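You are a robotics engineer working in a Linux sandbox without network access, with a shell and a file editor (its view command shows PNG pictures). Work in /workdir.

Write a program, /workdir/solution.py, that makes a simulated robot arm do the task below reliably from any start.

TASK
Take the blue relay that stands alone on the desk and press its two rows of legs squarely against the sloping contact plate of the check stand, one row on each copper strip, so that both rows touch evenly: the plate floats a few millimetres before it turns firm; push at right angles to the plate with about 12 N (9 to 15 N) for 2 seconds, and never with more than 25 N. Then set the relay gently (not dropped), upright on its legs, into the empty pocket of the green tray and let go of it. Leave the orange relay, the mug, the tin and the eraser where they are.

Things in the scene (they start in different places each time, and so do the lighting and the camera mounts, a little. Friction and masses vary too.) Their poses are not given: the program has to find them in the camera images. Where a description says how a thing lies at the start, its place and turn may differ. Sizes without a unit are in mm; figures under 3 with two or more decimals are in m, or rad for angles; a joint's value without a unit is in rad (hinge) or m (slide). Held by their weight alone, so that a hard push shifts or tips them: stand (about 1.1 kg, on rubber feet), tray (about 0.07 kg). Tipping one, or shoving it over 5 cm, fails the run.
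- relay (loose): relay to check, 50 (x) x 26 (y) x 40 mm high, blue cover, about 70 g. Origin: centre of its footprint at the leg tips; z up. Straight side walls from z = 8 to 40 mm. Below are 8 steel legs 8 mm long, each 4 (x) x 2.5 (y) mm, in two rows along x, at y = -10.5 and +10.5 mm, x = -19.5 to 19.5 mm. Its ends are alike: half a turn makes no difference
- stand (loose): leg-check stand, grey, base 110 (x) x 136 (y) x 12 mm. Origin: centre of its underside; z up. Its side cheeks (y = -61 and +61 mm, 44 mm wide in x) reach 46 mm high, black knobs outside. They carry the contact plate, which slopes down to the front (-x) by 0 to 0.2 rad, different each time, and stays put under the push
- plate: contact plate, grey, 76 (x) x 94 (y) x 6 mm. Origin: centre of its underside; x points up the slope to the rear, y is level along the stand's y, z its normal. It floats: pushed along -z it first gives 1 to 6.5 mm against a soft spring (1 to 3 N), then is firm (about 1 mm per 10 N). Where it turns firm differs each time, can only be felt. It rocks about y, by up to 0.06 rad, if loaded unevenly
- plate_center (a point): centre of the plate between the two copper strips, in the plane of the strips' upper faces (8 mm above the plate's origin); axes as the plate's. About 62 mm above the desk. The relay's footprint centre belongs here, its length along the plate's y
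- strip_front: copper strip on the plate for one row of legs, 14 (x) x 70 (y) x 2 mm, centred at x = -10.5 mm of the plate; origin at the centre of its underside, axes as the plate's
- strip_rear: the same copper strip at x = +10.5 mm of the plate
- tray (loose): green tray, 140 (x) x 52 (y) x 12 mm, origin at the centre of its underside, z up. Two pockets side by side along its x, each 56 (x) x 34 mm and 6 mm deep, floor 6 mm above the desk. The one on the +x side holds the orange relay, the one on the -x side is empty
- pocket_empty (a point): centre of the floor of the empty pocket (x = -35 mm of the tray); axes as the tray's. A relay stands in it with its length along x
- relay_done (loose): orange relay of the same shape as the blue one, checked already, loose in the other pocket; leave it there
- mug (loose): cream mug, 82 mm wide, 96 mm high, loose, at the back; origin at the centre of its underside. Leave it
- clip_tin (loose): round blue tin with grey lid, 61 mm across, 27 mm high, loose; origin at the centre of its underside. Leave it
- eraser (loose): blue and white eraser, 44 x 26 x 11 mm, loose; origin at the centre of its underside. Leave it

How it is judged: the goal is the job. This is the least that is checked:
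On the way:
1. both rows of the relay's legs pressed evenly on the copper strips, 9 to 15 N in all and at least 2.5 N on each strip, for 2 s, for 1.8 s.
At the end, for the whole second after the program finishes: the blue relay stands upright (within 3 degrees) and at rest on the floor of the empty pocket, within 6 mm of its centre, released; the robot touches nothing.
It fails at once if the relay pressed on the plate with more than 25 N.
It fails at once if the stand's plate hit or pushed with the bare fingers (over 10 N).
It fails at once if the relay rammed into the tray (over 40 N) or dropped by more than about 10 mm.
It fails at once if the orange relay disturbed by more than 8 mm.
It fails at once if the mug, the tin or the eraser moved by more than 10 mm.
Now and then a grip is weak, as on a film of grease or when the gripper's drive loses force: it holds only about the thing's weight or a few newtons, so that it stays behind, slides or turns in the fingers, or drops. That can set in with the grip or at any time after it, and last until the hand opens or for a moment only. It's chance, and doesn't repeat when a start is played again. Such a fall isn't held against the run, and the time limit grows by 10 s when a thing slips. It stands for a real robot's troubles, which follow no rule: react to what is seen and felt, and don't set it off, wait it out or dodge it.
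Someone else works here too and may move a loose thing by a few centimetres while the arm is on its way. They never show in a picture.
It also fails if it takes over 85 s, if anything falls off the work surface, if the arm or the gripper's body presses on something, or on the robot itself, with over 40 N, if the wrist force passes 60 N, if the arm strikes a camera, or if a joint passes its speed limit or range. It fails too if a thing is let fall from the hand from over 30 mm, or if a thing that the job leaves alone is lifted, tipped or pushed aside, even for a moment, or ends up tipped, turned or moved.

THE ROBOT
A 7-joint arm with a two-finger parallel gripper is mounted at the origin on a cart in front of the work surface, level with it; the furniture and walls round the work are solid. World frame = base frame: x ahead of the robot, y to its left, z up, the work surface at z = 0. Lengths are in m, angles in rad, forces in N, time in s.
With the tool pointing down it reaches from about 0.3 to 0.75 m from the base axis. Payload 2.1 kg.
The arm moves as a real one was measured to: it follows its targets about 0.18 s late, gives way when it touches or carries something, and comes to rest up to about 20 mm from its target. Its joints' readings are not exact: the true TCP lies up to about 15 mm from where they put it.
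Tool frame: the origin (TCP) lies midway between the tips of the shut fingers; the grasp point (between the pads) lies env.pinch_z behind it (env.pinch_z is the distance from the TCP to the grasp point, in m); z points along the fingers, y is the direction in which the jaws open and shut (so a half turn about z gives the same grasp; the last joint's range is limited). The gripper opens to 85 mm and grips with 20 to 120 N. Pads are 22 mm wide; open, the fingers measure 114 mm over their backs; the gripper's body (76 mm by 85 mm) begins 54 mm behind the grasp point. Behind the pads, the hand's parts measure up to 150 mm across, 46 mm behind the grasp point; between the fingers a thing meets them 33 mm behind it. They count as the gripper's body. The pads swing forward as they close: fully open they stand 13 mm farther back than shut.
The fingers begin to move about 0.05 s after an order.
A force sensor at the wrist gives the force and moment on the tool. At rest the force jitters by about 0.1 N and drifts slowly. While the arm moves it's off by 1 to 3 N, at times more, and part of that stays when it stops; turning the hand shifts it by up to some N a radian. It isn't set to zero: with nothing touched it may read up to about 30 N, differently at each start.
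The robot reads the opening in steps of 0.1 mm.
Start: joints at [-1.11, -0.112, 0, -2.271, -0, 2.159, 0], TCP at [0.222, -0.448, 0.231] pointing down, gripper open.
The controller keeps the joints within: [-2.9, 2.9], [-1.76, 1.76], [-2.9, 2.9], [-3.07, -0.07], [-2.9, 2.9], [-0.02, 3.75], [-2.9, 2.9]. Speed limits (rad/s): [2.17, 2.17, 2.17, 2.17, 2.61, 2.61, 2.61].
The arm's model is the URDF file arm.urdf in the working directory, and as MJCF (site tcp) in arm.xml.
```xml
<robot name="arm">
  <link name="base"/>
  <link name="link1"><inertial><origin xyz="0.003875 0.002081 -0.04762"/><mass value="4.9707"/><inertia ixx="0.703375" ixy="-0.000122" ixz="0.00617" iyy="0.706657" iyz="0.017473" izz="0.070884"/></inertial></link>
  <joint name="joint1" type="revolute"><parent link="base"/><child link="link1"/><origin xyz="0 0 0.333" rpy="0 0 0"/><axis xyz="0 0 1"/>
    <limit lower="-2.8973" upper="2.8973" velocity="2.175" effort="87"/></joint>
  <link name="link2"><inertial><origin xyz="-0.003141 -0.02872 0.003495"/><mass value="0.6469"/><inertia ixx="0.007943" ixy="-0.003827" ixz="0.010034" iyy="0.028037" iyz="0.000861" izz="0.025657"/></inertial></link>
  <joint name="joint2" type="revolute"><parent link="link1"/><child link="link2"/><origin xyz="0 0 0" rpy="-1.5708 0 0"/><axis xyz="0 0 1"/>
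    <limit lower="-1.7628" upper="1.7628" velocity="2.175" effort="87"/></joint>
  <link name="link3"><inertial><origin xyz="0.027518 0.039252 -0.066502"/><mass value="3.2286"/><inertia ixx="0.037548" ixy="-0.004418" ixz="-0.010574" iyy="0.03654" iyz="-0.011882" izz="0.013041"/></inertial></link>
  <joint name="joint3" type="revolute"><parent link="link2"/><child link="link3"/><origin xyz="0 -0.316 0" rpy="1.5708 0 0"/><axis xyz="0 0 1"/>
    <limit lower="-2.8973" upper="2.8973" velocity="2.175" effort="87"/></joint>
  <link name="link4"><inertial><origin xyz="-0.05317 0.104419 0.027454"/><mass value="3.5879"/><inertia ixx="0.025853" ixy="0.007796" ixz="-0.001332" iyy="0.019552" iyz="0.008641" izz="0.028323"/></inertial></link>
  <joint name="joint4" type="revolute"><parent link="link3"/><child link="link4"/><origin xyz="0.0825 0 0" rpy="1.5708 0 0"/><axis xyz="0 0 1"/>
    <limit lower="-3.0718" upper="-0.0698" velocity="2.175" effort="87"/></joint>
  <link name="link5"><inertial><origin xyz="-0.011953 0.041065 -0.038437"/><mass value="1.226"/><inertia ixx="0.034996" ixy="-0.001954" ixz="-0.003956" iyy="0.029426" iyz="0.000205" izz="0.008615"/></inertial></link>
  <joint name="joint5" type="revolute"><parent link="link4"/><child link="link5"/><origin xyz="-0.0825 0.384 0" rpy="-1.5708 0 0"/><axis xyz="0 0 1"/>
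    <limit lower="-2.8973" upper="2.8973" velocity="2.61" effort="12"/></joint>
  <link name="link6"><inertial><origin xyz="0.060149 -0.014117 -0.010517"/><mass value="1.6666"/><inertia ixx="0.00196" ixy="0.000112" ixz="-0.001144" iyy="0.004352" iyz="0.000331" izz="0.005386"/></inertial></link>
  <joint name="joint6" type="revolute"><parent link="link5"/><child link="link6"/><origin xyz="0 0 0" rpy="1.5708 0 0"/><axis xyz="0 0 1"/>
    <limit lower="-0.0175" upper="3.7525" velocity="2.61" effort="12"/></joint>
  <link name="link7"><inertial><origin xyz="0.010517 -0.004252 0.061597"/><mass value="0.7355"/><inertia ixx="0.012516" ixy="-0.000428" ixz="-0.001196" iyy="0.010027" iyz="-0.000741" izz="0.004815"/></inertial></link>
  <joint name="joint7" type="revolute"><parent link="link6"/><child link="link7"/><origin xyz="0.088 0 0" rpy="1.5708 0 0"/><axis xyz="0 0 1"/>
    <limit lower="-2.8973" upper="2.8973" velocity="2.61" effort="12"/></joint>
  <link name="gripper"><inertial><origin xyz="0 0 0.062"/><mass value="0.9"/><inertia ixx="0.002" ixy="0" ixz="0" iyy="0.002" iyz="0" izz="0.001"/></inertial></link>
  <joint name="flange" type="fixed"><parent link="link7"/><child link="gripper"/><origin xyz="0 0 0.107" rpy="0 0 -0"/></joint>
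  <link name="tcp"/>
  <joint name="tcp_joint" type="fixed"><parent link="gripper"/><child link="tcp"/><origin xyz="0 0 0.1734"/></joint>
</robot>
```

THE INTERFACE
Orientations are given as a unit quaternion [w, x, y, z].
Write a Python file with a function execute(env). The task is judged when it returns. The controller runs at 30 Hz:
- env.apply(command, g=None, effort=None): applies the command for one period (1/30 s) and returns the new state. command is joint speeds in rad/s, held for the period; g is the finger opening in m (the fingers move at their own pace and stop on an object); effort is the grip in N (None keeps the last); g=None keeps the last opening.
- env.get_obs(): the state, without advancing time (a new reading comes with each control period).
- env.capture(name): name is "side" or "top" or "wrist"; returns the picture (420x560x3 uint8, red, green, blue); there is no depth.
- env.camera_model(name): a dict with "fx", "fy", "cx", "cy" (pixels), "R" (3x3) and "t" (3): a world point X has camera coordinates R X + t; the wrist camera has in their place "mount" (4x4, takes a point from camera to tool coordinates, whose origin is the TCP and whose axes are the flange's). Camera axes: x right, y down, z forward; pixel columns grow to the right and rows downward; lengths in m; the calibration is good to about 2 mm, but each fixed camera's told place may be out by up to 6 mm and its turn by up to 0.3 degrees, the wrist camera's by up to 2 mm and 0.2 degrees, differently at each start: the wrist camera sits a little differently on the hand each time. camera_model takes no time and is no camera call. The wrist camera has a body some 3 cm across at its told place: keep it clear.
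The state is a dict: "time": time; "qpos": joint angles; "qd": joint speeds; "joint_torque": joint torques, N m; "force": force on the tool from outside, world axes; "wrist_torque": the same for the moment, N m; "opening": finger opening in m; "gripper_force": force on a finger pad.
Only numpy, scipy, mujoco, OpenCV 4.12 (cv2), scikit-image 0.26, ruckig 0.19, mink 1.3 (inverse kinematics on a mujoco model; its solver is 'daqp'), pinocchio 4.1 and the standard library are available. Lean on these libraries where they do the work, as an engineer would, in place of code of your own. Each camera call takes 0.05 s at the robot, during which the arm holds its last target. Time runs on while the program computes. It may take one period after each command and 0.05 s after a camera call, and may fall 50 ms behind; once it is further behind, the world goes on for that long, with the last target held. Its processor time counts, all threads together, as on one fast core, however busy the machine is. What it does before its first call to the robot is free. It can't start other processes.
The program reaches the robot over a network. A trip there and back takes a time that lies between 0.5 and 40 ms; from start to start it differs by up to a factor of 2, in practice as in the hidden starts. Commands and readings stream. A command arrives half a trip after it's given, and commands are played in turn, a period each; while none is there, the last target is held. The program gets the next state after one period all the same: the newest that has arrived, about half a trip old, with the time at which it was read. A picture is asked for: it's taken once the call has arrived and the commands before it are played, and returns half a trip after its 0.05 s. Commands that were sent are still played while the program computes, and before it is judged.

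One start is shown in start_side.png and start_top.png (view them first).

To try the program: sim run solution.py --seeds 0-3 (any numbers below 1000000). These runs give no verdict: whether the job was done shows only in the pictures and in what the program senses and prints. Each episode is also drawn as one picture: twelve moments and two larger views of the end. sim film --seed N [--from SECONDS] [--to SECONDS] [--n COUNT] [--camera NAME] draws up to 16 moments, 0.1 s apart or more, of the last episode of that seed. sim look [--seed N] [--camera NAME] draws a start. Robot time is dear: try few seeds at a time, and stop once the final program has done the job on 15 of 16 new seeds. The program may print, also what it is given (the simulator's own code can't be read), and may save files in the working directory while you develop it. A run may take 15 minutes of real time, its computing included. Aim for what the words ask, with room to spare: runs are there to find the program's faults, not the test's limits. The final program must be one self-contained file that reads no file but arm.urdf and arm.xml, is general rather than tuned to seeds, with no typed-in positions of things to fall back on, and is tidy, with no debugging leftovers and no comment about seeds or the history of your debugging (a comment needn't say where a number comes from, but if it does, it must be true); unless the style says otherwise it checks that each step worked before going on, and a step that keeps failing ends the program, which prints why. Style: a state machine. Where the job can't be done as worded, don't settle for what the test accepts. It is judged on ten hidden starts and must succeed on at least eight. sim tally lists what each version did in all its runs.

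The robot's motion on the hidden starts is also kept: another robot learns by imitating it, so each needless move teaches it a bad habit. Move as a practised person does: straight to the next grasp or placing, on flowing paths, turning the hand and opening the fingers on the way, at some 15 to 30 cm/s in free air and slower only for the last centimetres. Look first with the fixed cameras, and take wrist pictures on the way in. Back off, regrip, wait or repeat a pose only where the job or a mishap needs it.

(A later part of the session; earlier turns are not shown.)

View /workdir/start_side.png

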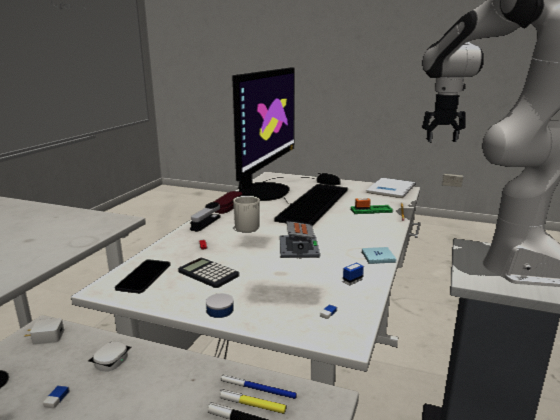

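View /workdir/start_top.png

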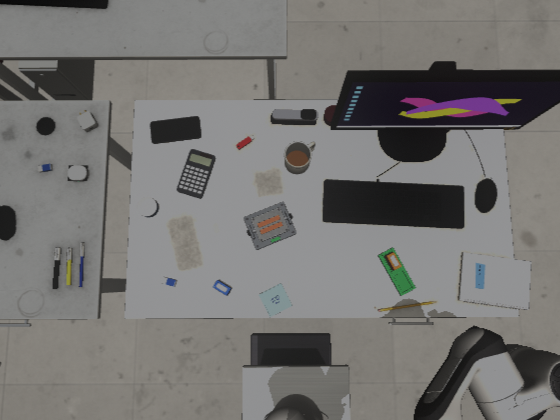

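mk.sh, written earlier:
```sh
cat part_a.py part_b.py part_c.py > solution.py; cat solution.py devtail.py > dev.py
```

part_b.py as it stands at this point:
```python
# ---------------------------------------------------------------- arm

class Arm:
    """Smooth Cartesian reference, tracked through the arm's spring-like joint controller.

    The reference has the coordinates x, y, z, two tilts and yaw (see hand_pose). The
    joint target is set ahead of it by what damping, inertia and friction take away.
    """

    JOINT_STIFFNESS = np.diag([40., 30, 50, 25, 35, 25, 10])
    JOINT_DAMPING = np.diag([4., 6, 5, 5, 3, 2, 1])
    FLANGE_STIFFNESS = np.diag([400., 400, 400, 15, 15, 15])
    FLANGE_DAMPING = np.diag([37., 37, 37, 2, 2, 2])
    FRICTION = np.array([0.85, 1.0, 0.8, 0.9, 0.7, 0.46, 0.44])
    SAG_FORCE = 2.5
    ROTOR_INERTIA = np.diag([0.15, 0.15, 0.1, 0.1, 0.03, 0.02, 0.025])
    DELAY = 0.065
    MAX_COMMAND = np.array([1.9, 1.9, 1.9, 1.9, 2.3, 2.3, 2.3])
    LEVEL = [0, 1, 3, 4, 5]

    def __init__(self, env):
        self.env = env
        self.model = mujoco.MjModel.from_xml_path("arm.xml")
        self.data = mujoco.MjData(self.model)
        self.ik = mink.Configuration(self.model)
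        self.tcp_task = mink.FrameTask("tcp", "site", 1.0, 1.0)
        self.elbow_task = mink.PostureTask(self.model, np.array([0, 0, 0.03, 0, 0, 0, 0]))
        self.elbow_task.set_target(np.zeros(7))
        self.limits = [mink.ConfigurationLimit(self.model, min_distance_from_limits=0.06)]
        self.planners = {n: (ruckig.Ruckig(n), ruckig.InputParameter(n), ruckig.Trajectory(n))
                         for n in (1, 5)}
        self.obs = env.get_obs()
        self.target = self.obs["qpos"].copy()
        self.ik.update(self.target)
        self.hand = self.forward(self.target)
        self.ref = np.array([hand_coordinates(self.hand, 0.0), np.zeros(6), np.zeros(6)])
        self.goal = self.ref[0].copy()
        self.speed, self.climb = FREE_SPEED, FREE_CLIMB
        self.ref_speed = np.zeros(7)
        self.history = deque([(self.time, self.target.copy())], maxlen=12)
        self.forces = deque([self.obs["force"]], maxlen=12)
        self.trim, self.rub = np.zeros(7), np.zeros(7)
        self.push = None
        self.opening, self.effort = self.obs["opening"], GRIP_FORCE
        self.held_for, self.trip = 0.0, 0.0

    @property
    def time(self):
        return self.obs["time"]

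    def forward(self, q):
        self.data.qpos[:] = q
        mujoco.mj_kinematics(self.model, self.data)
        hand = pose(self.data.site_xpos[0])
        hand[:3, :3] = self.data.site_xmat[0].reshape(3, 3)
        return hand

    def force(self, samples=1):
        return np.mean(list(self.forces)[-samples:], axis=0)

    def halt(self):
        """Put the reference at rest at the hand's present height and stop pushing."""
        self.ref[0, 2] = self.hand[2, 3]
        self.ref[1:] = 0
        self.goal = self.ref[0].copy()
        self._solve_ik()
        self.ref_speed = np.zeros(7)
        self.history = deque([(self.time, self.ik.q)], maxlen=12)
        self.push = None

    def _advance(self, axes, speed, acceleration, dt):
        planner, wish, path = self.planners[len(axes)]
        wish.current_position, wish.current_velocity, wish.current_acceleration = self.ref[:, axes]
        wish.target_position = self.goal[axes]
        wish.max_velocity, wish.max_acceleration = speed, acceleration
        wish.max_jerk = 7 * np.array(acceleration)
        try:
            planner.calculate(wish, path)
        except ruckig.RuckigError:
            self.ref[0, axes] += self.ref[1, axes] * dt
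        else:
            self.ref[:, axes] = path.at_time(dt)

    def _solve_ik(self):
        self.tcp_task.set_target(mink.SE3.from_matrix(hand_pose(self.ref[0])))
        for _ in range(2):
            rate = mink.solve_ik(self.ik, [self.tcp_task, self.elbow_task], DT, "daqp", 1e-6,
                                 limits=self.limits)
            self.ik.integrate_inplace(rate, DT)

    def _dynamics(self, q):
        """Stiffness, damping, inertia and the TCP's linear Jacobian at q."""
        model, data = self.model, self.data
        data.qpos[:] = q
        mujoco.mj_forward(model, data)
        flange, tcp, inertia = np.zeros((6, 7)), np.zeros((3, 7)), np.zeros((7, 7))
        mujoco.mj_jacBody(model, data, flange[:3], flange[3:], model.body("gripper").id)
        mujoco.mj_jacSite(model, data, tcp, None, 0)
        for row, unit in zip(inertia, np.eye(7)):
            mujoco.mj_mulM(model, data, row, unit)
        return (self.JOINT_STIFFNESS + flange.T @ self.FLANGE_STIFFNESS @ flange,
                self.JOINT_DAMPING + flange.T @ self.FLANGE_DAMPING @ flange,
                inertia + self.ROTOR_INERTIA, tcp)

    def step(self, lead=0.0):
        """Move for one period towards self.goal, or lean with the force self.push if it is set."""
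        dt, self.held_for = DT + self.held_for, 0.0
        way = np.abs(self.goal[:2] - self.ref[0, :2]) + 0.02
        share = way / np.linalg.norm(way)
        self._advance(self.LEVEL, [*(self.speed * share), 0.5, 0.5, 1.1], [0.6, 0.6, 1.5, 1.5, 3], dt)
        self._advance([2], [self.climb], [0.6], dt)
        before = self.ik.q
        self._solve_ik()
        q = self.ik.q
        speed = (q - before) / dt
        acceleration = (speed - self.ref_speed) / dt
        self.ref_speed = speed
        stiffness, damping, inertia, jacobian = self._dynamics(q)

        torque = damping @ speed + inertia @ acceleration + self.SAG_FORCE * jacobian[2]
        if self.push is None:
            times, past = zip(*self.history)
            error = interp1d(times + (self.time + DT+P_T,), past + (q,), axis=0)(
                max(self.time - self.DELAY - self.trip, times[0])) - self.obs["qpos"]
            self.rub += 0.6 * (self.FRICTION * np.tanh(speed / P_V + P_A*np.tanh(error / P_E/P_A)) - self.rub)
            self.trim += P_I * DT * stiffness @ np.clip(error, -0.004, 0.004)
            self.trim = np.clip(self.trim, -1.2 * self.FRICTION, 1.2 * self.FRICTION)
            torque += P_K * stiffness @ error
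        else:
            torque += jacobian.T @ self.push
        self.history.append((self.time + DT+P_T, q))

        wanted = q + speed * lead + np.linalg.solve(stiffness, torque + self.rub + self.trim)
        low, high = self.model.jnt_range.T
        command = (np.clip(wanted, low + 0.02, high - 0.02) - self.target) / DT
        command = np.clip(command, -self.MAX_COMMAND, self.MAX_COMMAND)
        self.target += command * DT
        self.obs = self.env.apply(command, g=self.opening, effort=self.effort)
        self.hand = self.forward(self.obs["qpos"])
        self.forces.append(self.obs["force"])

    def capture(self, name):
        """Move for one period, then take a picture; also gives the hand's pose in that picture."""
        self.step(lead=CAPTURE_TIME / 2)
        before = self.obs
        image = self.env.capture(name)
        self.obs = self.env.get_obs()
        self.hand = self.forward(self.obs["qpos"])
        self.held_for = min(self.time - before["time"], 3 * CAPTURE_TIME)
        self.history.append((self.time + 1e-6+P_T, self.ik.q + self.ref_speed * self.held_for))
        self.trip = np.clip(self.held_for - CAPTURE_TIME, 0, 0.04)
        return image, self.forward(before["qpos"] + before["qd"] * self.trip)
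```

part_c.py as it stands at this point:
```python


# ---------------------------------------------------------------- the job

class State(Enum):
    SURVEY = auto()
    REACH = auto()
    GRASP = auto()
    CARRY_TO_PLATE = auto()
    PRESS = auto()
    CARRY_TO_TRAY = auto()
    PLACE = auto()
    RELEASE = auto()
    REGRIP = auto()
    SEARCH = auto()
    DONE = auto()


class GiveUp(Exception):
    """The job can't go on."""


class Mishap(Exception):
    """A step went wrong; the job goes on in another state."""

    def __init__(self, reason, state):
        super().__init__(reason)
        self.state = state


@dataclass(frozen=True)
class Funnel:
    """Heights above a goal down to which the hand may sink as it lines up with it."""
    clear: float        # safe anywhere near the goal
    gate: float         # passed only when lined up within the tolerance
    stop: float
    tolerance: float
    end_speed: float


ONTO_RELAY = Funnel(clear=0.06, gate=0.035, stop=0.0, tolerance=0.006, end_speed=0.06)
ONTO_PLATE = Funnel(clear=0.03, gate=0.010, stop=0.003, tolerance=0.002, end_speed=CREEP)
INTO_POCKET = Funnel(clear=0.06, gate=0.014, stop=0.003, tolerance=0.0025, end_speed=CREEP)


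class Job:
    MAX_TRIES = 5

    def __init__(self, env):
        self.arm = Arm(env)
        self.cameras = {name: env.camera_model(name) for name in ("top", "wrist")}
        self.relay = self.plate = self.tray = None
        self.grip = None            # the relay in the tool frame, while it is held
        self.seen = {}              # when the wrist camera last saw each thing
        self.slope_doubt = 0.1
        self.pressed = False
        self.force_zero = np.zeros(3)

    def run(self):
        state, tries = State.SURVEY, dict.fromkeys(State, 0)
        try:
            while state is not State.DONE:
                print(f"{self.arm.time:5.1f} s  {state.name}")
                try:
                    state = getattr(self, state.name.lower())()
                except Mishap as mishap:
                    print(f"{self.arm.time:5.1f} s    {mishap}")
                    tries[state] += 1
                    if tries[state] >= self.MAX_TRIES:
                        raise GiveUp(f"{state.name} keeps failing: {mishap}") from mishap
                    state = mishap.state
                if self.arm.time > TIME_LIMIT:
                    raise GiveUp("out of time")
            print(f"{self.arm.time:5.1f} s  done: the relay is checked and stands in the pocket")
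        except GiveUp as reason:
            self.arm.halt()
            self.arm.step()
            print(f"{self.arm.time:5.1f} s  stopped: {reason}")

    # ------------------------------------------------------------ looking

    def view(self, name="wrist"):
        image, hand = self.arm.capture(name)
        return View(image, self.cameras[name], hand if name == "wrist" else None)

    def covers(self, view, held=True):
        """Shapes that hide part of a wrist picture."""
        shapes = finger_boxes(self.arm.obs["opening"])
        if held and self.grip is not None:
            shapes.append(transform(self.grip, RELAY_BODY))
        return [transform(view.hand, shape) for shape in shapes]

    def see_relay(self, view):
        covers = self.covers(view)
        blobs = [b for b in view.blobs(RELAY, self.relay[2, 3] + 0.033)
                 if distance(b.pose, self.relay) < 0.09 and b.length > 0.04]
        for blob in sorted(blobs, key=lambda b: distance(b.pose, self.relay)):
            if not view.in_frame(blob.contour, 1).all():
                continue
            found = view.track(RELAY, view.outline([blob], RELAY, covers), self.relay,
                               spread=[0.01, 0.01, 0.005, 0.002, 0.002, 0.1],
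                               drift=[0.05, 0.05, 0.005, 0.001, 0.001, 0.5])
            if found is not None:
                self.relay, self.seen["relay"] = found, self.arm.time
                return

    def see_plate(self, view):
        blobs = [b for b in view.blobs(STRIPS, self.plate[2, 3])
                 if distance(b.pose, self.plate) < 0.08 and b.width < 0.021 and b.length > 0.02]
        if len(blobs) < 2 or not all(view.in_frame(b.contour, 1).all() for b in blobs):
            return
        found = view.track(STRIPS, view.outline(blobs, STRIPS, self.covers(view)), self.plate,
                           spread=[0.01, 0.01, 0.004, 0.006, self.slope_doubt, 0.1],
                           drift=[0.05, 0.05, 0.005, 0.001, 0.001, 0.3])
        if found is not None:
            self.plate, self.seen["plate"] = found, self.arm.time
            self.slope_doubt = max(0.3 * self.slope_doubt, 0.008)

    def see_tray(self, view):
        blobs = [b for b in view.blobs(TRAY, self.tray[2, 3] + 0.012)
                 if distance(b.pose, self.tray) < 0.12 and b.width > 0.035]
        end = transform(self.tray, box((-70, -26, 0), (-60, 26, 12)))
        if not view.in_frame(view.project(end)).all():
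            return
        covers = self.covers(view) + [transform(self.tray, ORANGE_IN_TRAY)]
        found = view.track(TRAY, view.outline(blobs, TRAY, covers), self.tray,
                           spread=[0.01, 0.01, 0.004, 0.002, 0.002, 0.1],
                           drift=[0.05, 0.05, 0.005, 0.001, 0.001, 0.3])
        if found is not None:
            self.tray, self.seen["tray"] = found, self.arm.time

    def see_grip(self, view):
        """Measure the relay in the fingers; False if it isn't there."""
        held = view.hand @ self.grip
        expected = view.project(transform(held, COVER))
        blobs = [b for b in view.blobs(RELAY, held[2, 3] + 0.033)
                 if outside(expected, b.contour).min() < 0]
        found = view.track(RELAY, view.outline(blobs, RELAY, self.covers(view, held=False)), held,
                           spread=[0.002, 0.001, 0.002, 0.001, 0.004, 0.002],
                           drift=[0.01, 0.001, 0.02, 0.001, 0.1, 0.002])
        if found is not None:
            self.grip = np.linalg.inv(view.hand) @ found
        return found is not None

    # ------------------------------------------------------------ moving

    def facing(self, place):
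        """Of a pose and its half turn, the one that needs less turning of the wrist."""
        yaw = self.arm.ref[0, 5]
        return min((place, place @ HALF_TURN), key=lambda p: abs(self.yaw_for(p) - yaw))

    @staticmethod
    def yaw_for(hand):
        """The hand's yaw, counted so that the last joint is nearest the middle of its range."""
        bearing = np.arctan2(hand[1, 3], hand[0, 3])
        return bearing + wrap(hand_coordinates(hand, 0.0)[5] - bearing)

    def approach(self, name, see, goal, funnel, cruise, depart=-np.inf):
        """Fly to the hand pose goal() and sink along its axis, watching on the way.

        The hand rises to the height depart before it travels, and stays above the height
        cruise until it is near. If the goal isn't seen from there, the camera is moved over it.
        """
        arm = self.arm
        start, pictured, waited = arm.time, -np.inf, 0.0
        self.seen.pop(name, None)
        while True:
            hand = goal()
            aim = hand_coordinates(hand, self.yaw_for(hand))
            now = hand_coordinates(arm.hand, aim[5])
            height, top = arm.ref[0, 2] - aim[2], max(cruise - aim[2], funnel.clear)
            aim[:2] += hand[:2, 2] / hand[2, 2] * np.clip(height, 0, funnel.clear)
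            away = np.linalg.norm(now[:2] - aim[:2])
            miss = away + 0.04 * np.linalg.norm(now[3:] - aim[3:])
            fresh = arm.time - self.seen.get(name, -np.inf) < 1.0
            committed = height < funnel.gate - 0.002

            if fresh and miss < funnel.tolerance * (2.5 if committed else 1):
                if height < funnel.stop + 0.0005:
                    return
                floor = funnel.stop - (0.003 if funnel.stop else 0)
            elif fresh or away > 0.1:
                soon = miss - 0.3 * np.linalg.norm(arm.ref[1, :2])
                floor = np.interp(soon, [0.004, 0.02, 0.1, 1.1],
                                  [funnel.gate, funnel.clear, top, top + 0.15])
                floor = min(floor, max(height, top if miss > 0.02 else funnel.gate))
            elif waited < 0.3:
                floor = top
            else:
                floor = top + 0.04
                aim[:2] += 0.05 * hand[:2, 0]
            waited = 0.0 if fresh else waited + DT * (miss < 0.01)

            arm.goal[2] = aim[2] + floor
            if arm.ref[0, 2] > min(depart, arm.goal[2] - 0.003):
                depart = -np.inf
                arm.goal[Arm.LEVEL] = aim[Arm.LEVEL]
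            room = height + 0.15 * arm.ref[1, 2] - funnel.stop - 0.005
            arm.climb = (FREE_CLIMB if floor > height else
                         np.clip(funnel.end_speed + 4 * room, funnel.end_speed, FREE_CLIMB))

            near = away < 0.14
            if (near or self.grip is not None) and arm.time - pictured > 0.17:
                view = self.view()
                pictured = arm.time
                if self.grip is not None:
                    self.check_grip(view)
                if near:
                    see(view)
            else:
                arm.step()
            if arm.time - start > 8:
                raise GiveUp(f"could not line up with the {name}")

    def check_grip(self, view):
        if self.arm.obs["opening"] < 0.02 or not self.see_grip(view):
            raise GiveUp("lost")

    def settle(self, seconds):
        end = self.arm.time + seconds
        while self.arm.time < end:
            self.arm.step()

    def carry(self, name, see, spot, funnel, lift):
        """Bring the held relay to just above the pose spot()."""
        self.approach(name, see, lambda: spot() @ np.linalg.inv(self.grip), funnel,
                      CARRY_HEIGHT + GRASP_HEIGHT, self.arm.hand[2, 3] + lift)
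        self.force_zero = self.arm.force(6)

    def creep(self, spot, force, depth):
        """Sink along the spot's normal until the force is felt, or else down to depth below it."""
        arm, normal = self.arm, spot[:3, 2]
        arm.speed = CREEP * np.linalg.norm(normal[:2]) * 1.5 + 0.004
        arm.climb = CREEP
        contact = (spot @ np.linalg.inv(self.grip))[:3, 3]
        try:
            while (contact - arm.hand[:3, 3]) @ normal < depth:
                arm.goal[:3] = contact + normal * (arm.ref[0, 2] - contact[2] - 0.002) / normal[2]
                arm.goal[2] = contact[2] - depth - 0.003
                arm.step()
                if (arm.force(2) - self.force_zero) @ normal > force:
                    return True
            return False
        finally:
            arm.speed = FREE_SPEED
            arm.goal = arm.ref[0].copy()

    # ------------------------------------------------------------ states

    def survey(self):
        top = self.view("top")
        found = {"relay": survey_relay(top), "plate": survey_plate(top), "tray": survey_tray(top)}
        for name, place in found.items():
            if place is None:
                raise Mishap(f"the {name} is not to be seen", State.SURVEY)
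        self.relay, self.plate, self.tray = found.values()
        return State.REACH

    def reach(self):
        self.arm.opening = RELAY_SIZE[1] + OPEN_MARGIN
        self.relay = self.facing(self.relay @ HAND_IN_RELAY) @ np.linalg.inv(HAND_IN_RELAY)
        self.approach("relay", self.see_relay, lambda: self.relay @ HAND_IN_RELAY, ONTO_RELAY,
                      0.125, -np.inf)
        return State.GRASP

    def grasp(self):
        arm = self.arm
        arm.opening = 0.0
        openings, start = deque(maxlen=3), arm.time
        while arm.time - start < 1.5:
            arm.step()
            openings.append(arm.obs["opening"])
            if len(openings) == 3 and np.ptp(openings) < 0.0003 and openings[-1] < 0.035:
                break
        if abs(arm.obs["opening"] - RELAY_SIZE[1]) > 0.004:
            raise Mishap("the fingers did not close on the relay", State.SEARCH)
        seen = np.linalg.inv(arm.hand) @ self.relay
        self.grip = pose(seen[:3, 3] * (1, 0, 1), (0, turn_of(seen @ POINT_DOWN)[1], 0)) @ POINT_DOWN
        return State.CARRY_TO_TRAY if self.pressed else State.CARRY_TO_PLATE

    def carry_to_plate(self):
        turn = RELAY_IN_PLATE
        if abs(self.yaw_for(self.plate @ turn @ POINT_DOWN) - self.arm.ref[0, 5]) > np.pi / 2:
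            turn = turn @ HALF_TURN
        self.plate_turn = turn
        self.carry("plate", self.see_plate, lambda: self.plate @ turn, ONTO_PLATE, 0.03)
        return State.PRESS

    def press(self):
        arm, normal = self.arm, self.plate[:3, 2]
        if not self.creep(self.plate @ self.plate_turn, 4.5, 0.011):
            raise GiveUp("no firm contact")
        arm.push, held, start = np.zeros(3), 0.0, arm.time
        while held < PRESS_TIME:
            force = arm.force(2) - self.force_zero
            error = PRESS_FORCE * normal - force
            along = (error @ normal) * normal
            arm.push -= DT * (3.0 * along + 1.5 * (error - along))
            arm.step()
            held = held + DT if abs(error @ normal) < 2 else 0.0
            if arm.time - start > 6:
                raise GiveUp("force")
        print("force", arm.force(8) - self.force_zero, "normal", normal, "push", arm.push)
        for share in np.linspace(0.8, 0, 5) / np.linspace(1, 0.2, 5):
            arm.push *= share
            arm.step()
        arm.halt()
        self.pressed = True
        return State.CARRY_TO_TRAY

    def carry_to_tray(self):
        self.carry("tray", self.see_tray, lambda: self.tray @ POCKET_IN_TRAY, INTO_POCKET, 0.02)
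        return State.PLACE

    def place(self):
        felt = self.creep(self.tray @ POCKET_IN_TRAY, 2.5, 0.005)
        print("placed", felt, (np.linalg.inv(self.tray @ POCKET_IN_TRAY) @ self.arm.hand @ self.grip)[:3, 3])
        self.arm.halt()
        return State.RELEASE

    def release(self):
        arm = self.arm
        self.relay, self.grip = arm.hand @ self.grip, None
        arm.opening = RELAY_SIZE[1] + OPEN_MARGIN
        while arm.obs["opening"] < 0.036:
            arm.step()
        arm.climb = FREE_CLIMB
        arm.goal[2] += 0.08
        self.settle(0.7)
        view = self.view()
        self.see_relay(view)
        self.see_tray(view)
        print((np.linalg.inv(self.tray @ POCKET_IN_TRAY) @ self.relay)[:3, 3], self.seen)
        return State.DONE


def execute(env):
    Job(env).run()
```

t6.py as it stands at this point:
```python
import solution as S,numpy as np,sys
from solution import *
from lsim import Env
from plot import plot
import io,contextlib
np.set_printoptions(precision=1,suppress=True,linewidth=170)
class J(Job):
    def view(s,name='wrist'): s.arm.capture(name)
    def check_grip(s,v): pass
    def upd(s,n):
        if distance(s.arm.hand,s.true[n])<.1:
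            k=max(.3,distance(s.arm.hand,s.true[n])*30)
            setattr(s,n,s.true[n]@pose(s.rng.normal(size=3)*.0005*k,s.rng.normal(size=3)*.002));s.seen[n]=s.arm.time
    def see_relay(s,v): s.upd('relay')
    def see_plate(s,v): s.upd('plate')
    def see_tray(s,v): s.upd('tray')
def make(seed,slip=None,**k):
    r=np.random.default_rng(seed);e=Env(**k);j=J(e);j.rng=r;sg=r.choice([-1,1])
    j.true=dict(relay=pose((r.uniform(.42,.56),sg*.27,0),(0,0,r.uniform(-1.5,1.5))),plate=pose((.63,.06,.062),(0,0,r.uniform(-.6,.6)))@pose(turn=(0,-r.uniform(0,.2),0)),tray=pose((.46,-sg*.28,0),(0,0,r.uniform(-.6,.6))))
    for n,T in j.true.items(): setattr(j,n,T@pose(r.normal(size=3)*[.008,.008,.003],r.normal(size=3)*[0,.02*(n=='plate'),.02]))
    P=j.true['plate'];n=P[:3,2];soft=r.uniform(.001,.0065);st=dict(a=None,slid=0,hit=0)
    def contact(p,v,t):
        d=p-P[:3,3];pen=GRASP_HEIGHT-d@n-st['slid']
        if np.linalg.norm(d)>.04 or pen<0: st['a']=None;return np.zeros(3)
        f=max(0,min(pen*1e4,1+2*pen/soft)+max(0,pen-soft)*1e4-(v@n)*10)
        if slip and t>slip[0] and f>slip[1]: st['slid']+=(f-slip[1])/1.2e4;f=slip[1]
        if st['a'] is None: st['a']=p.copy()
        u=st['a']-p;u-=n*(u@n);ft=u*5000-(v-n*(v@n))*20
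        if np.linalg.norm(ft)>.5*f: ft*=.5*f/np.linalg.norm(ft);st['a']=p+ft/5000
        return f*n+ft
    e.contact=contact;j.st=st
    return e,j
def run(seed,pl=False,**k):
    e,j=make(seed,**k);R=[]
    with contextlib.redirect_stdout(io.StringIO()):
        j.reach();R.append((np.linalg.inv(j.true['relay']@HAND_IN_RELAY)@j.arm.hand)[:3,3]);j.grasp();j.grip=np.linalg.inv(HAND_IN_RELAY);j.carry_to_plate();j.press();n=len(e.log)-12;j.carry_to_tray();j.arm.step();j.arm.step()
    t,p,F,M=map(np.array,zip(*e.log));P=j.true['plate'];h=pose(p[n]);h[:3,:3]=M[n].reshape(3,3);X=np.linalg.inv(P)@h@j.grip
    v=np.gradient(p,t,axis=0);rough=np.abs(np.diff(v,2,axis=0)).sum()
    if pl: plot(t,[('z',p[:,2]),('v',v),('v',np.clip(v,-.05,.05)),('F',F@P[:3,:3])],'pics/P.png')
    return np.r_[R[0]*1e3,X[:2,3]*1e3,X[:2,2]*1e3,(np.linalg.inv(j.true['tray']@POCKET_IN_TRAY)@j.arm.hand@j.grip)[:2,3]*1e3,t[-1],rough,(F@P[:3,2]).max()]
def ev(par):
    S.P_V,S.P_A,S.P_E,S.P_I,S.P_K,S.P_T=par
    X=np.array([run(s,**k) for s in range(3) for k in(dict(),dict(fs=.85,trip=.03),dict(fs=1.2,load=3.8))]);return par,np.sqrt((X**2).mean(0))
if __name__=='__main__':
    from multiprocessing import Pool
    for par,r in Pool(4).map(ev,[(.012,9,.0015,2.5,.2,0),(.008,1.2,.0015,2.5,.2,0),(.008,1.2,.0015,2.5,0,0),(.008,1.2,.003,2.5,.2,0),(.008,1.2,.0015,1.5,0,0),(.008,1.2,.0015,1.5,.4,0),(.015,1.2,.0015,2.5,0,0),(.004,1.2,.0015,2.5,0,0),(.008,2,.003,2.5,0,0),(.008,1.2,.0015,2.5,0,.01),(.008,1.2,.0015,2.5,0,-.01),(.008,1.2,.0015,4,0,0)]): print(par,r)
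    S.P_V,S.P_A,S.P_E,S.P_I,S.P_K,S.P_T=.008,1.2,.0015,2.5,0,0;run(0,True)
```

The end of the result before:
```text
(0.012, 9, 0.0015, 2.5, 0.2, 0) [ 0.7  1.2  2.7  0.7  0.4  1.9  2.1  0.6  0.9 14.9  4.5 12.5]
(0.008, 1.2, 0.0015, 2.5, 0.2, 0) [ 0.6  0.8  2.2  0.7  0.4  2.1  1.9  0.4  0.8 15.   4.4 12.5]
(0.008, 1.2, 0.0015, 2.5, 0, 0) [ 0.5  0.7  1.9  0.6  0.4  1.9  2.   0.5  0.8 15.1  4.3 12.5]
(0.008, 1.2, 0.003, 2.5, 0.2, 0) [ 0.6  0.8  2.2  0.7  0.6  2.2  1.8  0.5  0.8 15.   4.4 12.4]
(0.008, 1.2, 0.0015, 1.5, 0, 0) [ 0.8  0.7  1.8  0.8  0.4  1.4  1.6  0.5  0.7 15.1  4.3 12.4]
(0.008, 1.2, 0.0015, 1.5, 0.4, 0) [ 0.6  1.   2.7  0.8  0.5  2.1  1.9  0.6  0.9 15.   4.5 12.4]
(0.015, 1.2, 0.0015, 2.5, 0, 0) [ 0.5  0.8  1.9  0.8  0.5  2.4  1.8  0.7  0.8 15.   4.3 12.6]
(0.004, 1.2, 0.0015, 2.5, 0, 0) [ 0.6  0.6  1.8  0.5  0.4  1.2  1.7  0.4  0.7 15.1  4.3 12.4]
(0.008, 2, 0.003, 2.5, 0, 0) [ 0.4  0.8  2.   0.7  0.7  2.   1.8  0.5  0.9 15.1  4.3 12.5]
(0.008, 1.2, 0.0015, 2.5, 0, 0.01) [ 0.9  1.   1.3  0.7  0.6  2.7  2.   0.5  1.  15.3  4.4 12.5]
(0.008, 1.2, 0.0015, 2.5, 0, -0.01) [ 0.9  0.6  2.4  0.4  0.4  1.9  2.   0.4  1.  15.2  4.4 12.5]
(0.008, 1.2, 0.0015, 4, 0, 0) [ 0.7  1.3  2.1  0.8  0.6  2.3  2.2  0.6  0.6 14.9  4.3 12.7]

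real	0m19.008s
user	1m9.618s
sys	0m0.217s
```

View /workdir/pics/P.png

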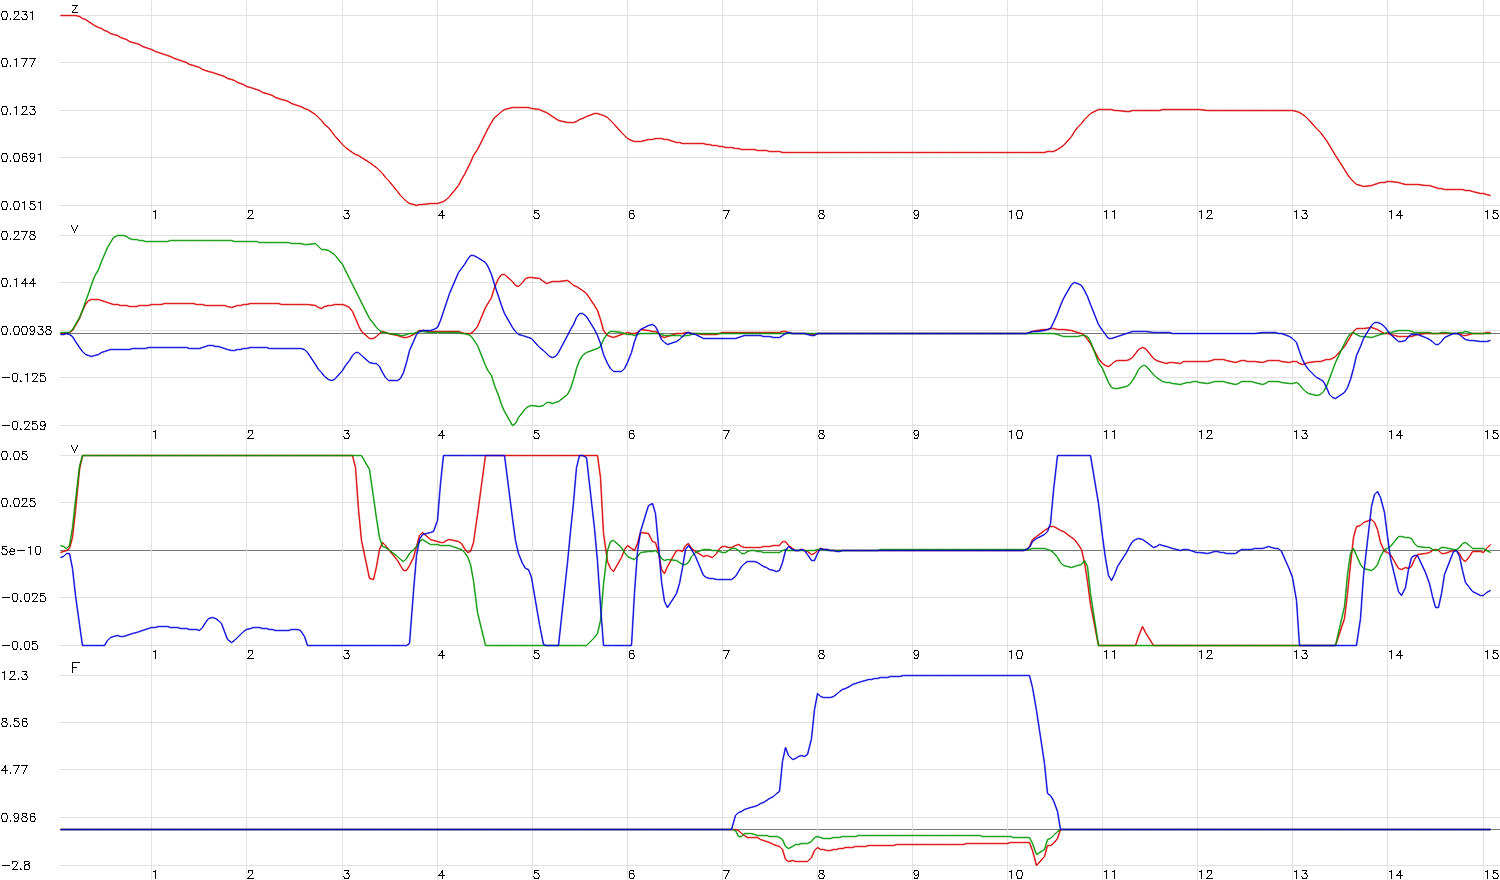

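```bash
cd /workdir; python3 - <<'E'
def sub(f,a,b,n=1):
    s=open(f).read(); assert a in s,(f,a); open(f,'w').write(s.replace(a,b))
B='part_b.py';C='part_c.py'
s=open(B).read()
a=s.index('    def _advance');b=s.index('    def _solve_ik')
s=s[:a]+'''    def _advance(self, dt):
        """Move the reference: sideways and in turn all in step, up and down on its own."""
        way = np.abs(self.goal[:2] - self.ref[0, :2]) + 0.02
        self.level.max_velocity = [*(FREE_SPEED * way / np.linalg.norm(way)), 0.5, 0.5, 1.1]
        self.level.target_position = self.goal[self.LEVEL]
        rise = self.goal[2] - self.ref[0, 2] - 0.08 * self.ref[1, 2]
        self.vertical.target_velocity = [
            np.sign(rise) * min(self.climb, 8 * abs(rise), np.sqrt(0.8 * abs(rise)))]
        for axes, wish in ((self.LEVEL, self.level), ([2], self.vertical)):
            now = self.ref[:, axes]
            wish.current_position, wish.current_velocity, wish.current_acceleration = now
            path = ruckig.Trajectory(len(axes))
            try:
                ruckig.Ruckig(len(axes)).calculate(wish, path)
                self.ref[:, axes] = path.at_time(dt)
            except ruckig.RuckigError:
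                self.ref[0, axes] += now[1] * dt

'''+s[b:]
a=s.index('        self.planners =');b=s.index('        self.obs = env.get_obs()')
s=s[:a]+'''        self.level, self.vertical = ruckig.InputParameter(5), ruckig.InputParameter(1)
        self.level.max_acceleration, self.level.max_jerk = [0.6, 0.6, 1.5, 1.5, 3], [4, 4, 10, 10, 20]
        self.vertical.max_acceleration, self.vertical.max_jerk = [0.8], [6]
        self.vertical.control_interface = ruckig.ControlInterface.Velocity
'''+s[b:]
a=s.index('        way = np.abs(self.goal[:2] - self.ref[0, :2]) + 0.02\n        share');b=s.index('        stiffness, damping, inertia, jacobian =')
s=s[:a]+'''        self._advance(dt)
        before = self.ik.q
        self._solve_ik()
        # Aim one period behind the newest reference, where its speed and acceleration are known.
        mean_speed = (self.ik.q - before) / dt
        acceleration = (mean_speed - self.ref_speed) / ((dt + self.ref_span) / 2)
        self.ref_speed, self.ref_span = mean_speed, dt
        speed = mean_speed + acceleration * (dt / 2 - DT)
        q = self.ik.q - speed * DT - acceleration * DT ** 2 / 2
'''+s[b:]
s=s.replace('self.speed, self.climb = FREE_SPEED, FREE_CLIMB\n        self.ref_speed = np.zeros(7)','self.climb = FREE_CLIMB\n        self.ref_speed, self.ref_span = np.zeros(7), DT')
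s=s.replace('self.ik.q + self.ref_speed * self.held_for','self.history[-1][1] + self.ref_speed * (self.held_for - DT)').replace("        self.history.append((self.time + 1e-6+P_T, self.history[-1][1] + self.ref_speed * (self.held_for - DT)))\n","")
open(B,'w').write(s)
sub(C,'max(height, top if miss > 0.02 else funnel.gate))','max(height, top if away > 0.06 else\n                                       funnel.clear if miss > 0.02 else funnel.gate))')
sub(C,'        arm.speed = CREEP * np.linalg.norm(normal[:2]) * 1.5 + 0.004\n','')
sub(C,'            arm.speed = FREE_SPEED\n','')
sub(C,'floor = funnel.stop - (0.003 if funnel.stop else 0)','floor = funnel.stop - 0.003')
sub(C,'room = height + 0.15 * arm.ref[1, 2] - funnel.stop - 0.005','room = height + 0.08 * arm.ref[1, 2] - funnel.stop - 0.003')
sub(C,'funnel.end_speed + 4 * room','funnel.end_speed + 5 * room')
sub(C,'clear=0.06, gate=0.035, stop=0.0,','clear=0.07, gate=0.035, stop=0.002,')
sub(C,'        arm.opening = 0.0\n','        arm.opening, arm.goal[2] = 0.0, (self.relay @ HAND_IN_RELAY)[2, 3]\n')
E
sh mk.sh; export OMP_NUM_THREADS=1; sed -i 's/=.008,1.2,.0015,2.5,0,0;run/=.005,1.2,.0015,2,0,0;run/' t6.py; python3 t6.py
```

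View /workdir/pics/P.png

```text
(0.012, 9, 0.0015, 2.5, 0.2, 0) [ 0.7  0.4 11.   0.5  0.4  1.4  1.7  0.6  1.4 13.4  3.8 12.7]
(0.008, 1.2, 0.0015, 2.5, 0.2, 0) [ 0.8  0.6 11.   0.5  0.9  2.5  2.5  0.6  1.3 13.5  3.9 13. ]
(0.008, 1.2, 0.0015, 2.5, 0, 0) [ 1.1  0.6 10.9  0.4  0.4  1.5  1.8  0.7  1.6 13.5  3.8 12.7]
(0.008, 1.2, 0.003, 2.5, 0.2, 0) [ 0.8  0.6 11.9  0.5  0.6  1.3  2.1  0.6  1.6 13.6  3.8 12.7]
(0.008, 1.2, 0.0015, 1.5, 0, 0) [ 1.4  0.9 11.8  1.2  0.8  4.5  3.5  0.8  1.5 13.4  3.9 17.1]
(0.008, 1.2, 0.0015, 1.5, 0.4, 0) [ 1.1  0.6 12.   0.8  0.6  2.5  2.4  0.9  1.4 13.4  3.9 13.7]
(0.015, 1.2, 0.0015, 2.5, 0, 0) [ 1.1  0.7 10.9  0.5  0.4  1.4  1.7  0.7  1.7 13.5  3.8 12.9]
(0.004, 1.2, 0.0015, 2.5, 0, 0) [ 1.2  0.6 10.9  0.3  0.4  1.5  1.9  0.7  1.7 13.5  3.8 12.8]
(0.008, 2, 0.003, 2.5, 0, 0) [ 1.1  0.6 10.9  0.4  0.5  1.3  1.8  0.7  1.6 13.5  3.8 12.8]
(0.008, 1.2, 0.0015, 2.5, 0, 0.01) [ 1.   0.7 11.9  0.5  0.3  1.7  1.6  1.   2.  13.9  3.8 12.8]
(0.008, 1.2, 0.0015, 2.5, 0, -0.01) [ 1.5  0.9 10.4  0.8  0.8  3.1  2.4  1.3  0.5 13.6  3.9 13.6]
(0.008, 1.2, 0.0015, 4, 0, 0) [ 0.8  0.8 10.2  0.6  0.7  2.3  2.9  0.7  1.4 13.5  3.8 12.8]
```

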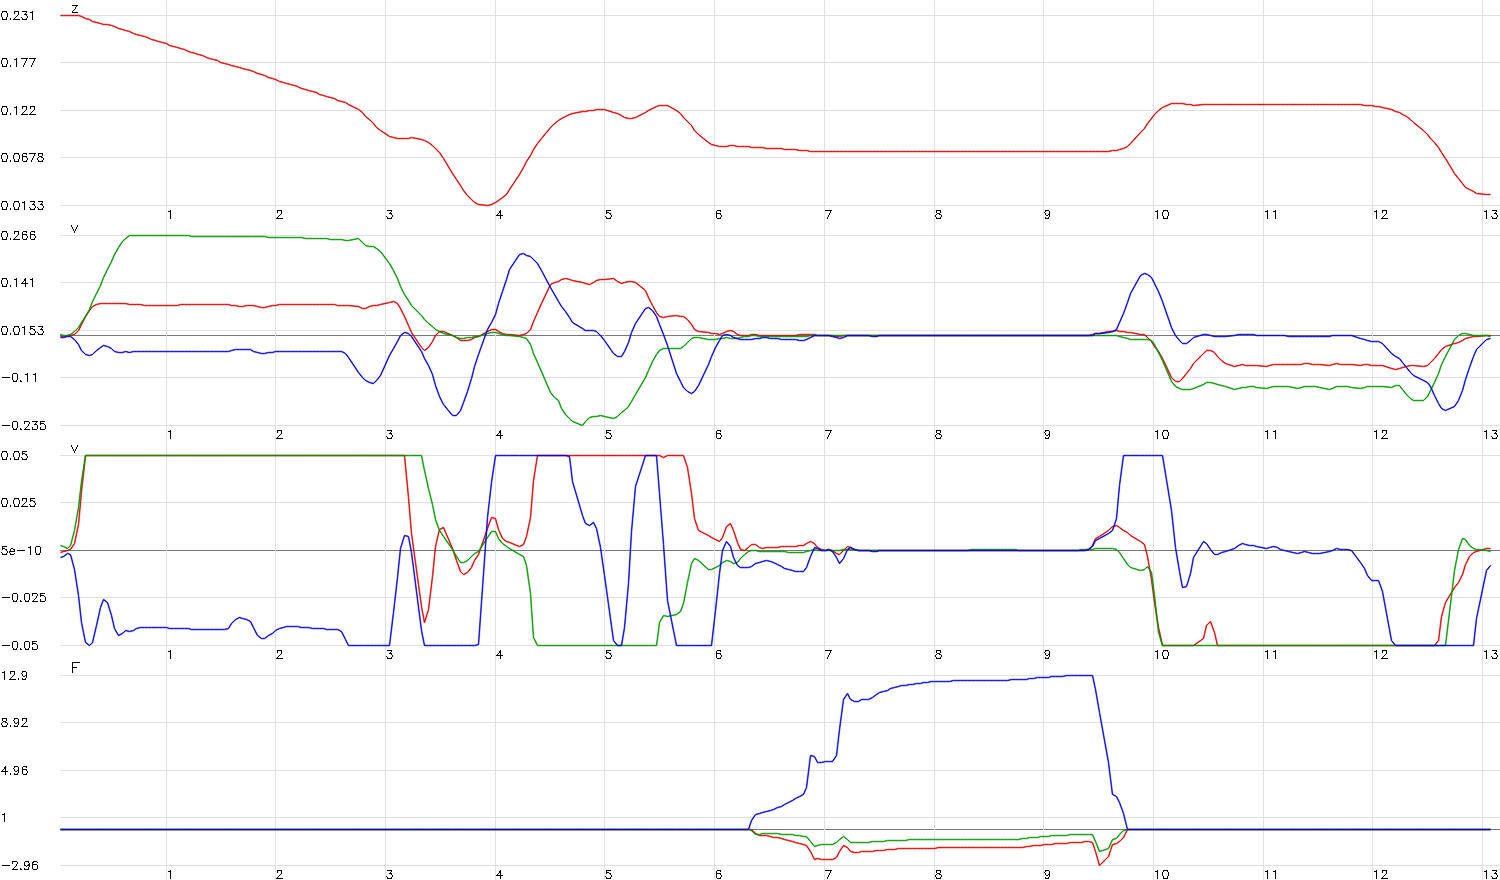

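```bash
cd /workdir; python3 - <<'E'
def sub(f,a,b,n=1):
    s=open(f).read(); assert a in s,(f,a); open(f,'w').write(s.replace(a,b))
B='part_b.py';C='part_c.py'
sub(B,"for axes, wish in ((self.LEVEL, self.level), ([2], self.vertical)):","for axes, wish in (([2], self.vertical), (self.LEVEL, self.level)):")
sub(B,"                self.ref[0, axes] += now[1] * dt\n","                self.ref[0, axes] += now[1] * dt\n        self.travel_time = path.duration\n")
sub(B,"self.climb = FREE_CLIMB\n","self.climb, self.travel_time = FREE_CLIMB, 0.0\n")
sub(B,"0.08 * self.ref[1, 2]","0.12 * self.ref[1, 2]");sub(B,"8 * abs(rise), np.sqrt(0.8 * abs(rise))","7 * abs(rise), np.sqrt(0.7 * abs(rise))")
s=open(C).read()
a=s.index('            elif fresh or away > 0.1:');b=s.index('            near = away < 0.14')
s=s[:a]+'''            elif waited > 0.3:
                floor = top + 0.04
                aim[:2] += 0.05 * hand[:2, 0]
            elif arm.ref[0, 2] < depart and away > 0.03:
                floor = top
                aim = arm.goal.copy() - UP[2] * 0
            else:
                depart = -np.inf
                # Sink so as to reach the gate as the travel ends; rise only to be safe.
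                floor = funnel.gate + 0.15 * max(arm.travel_time - 0.2, 0)
                floor = min(floor, top + 0.15 * away)
                floor = max(floor, funnel.gate if fresh else funnel.clear)
                safe = top if away > 0.06 else funnel.clear if miss > 0.02 else funnel.gate
                floor = min(floor, max(height, safe))
            waited = 0.0 if fresh else waited + DT * (miss < 0.01)

            arm.goal = np.r_[aim[:2], hand[2, 3] + floor, aim[3:]]
            room = height + 0.12 * arm.ref[1, 2] - funnel.stop - 0.004
            arm.climb = (FREE_CLIMB if floor > height else
                         np.clip(funnel.end_speed + 4 * room, funnel.end_speed, FREE_CLIMB))

'''.replace(" - UP[2] * 0","")+s[b:]
open(C,'w').write(s)
sub(C,'end_speed=0.06','end_speed=0.05')
E
sh mk.sh; export OMP_NUM_THREADS=1; python3 t6.py
```

View /workdir/pics/P.png

```text
(0.012, 9, 0.0015, 2.5, 0.2, 0) [ 0.8  0.8  4.9  0.6  0.4  2.6  1.   0.6  0.5 14.6  4.  12.7]
(0.008, 1.2, 0.0015, 2.5, 0.2, 0) [ 0.6  0.9  4.9  0.7  0.3  1.7  1.3  0.6  0.7 14.5  4.  12.9]
(0.008, 1.2, 0.0015, 2.5, 0, 0) [ 0.7  1.   4.9  0.7  0.3  2.1  1.3  0.6  0.4 14.6  3.9 13. ]
(0.008, 1.2, 0.003, 2.5, 0.2, 0) [ 0.6  0.9  4.8  0.6  0.4  2.1  1.9  0.5  0.4 14.5  4.  12.8]
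(0.008, 1.2, 0.0015, 1.5, 0, 0) [ 1.   1.   4.6  0.7  0.5  2.4  2.4  0.6  0.7 14.7  3.9 12.7]
(0.008, 1.2, 0.0015, 1.5, 0.4, 0) [ 0.6  1.   4.6  0.5  0.4  1.5  2.4  0.7  0.7 14.6  4.  12.6]
(0.015, 1.2, 0.0015, 2.5, 0, 0) [ 0.9  0.9  4.8  0.6  0.4  2.1  2.1  0.5  0.4 14.6  3.9 12.8]
(0.004, 1.2, 0.0015, 2.5, 0, 0) [ 0.7  0.9  4.9  0.6  0.3  1.5  1.9  0.8  0.8 14.5  3.9 13. ]
(0.008, 2, 0.003, 2.5, 0, 0) [ 0.8  0.9  4.9  0.6  0.4  1.9  1.8  0.6  0.4 14.6  4.  12.9]
(0.008, 1.2, 0.0015, 2.5, 0, 0.01) [ 0.8  0.7  5.3  0.6  0.4  2.5  1.1  0.4  0.7 14.8  4.  12.9]
(0.008, 1.2, 0.0015, 2.5, 0, -0.01) [ 1.1  0.9  4.4  0.6  0.4  2.5  2.   0.5  0.6 14.7  4.  12.9]
(0.008, 1.2, 0.0015, 4, 0, 0) [ 0.6  0.8  4.9  0.8  0.5  2.3  1.6  0.6  0.5 14.5  3.9 12.9]
```

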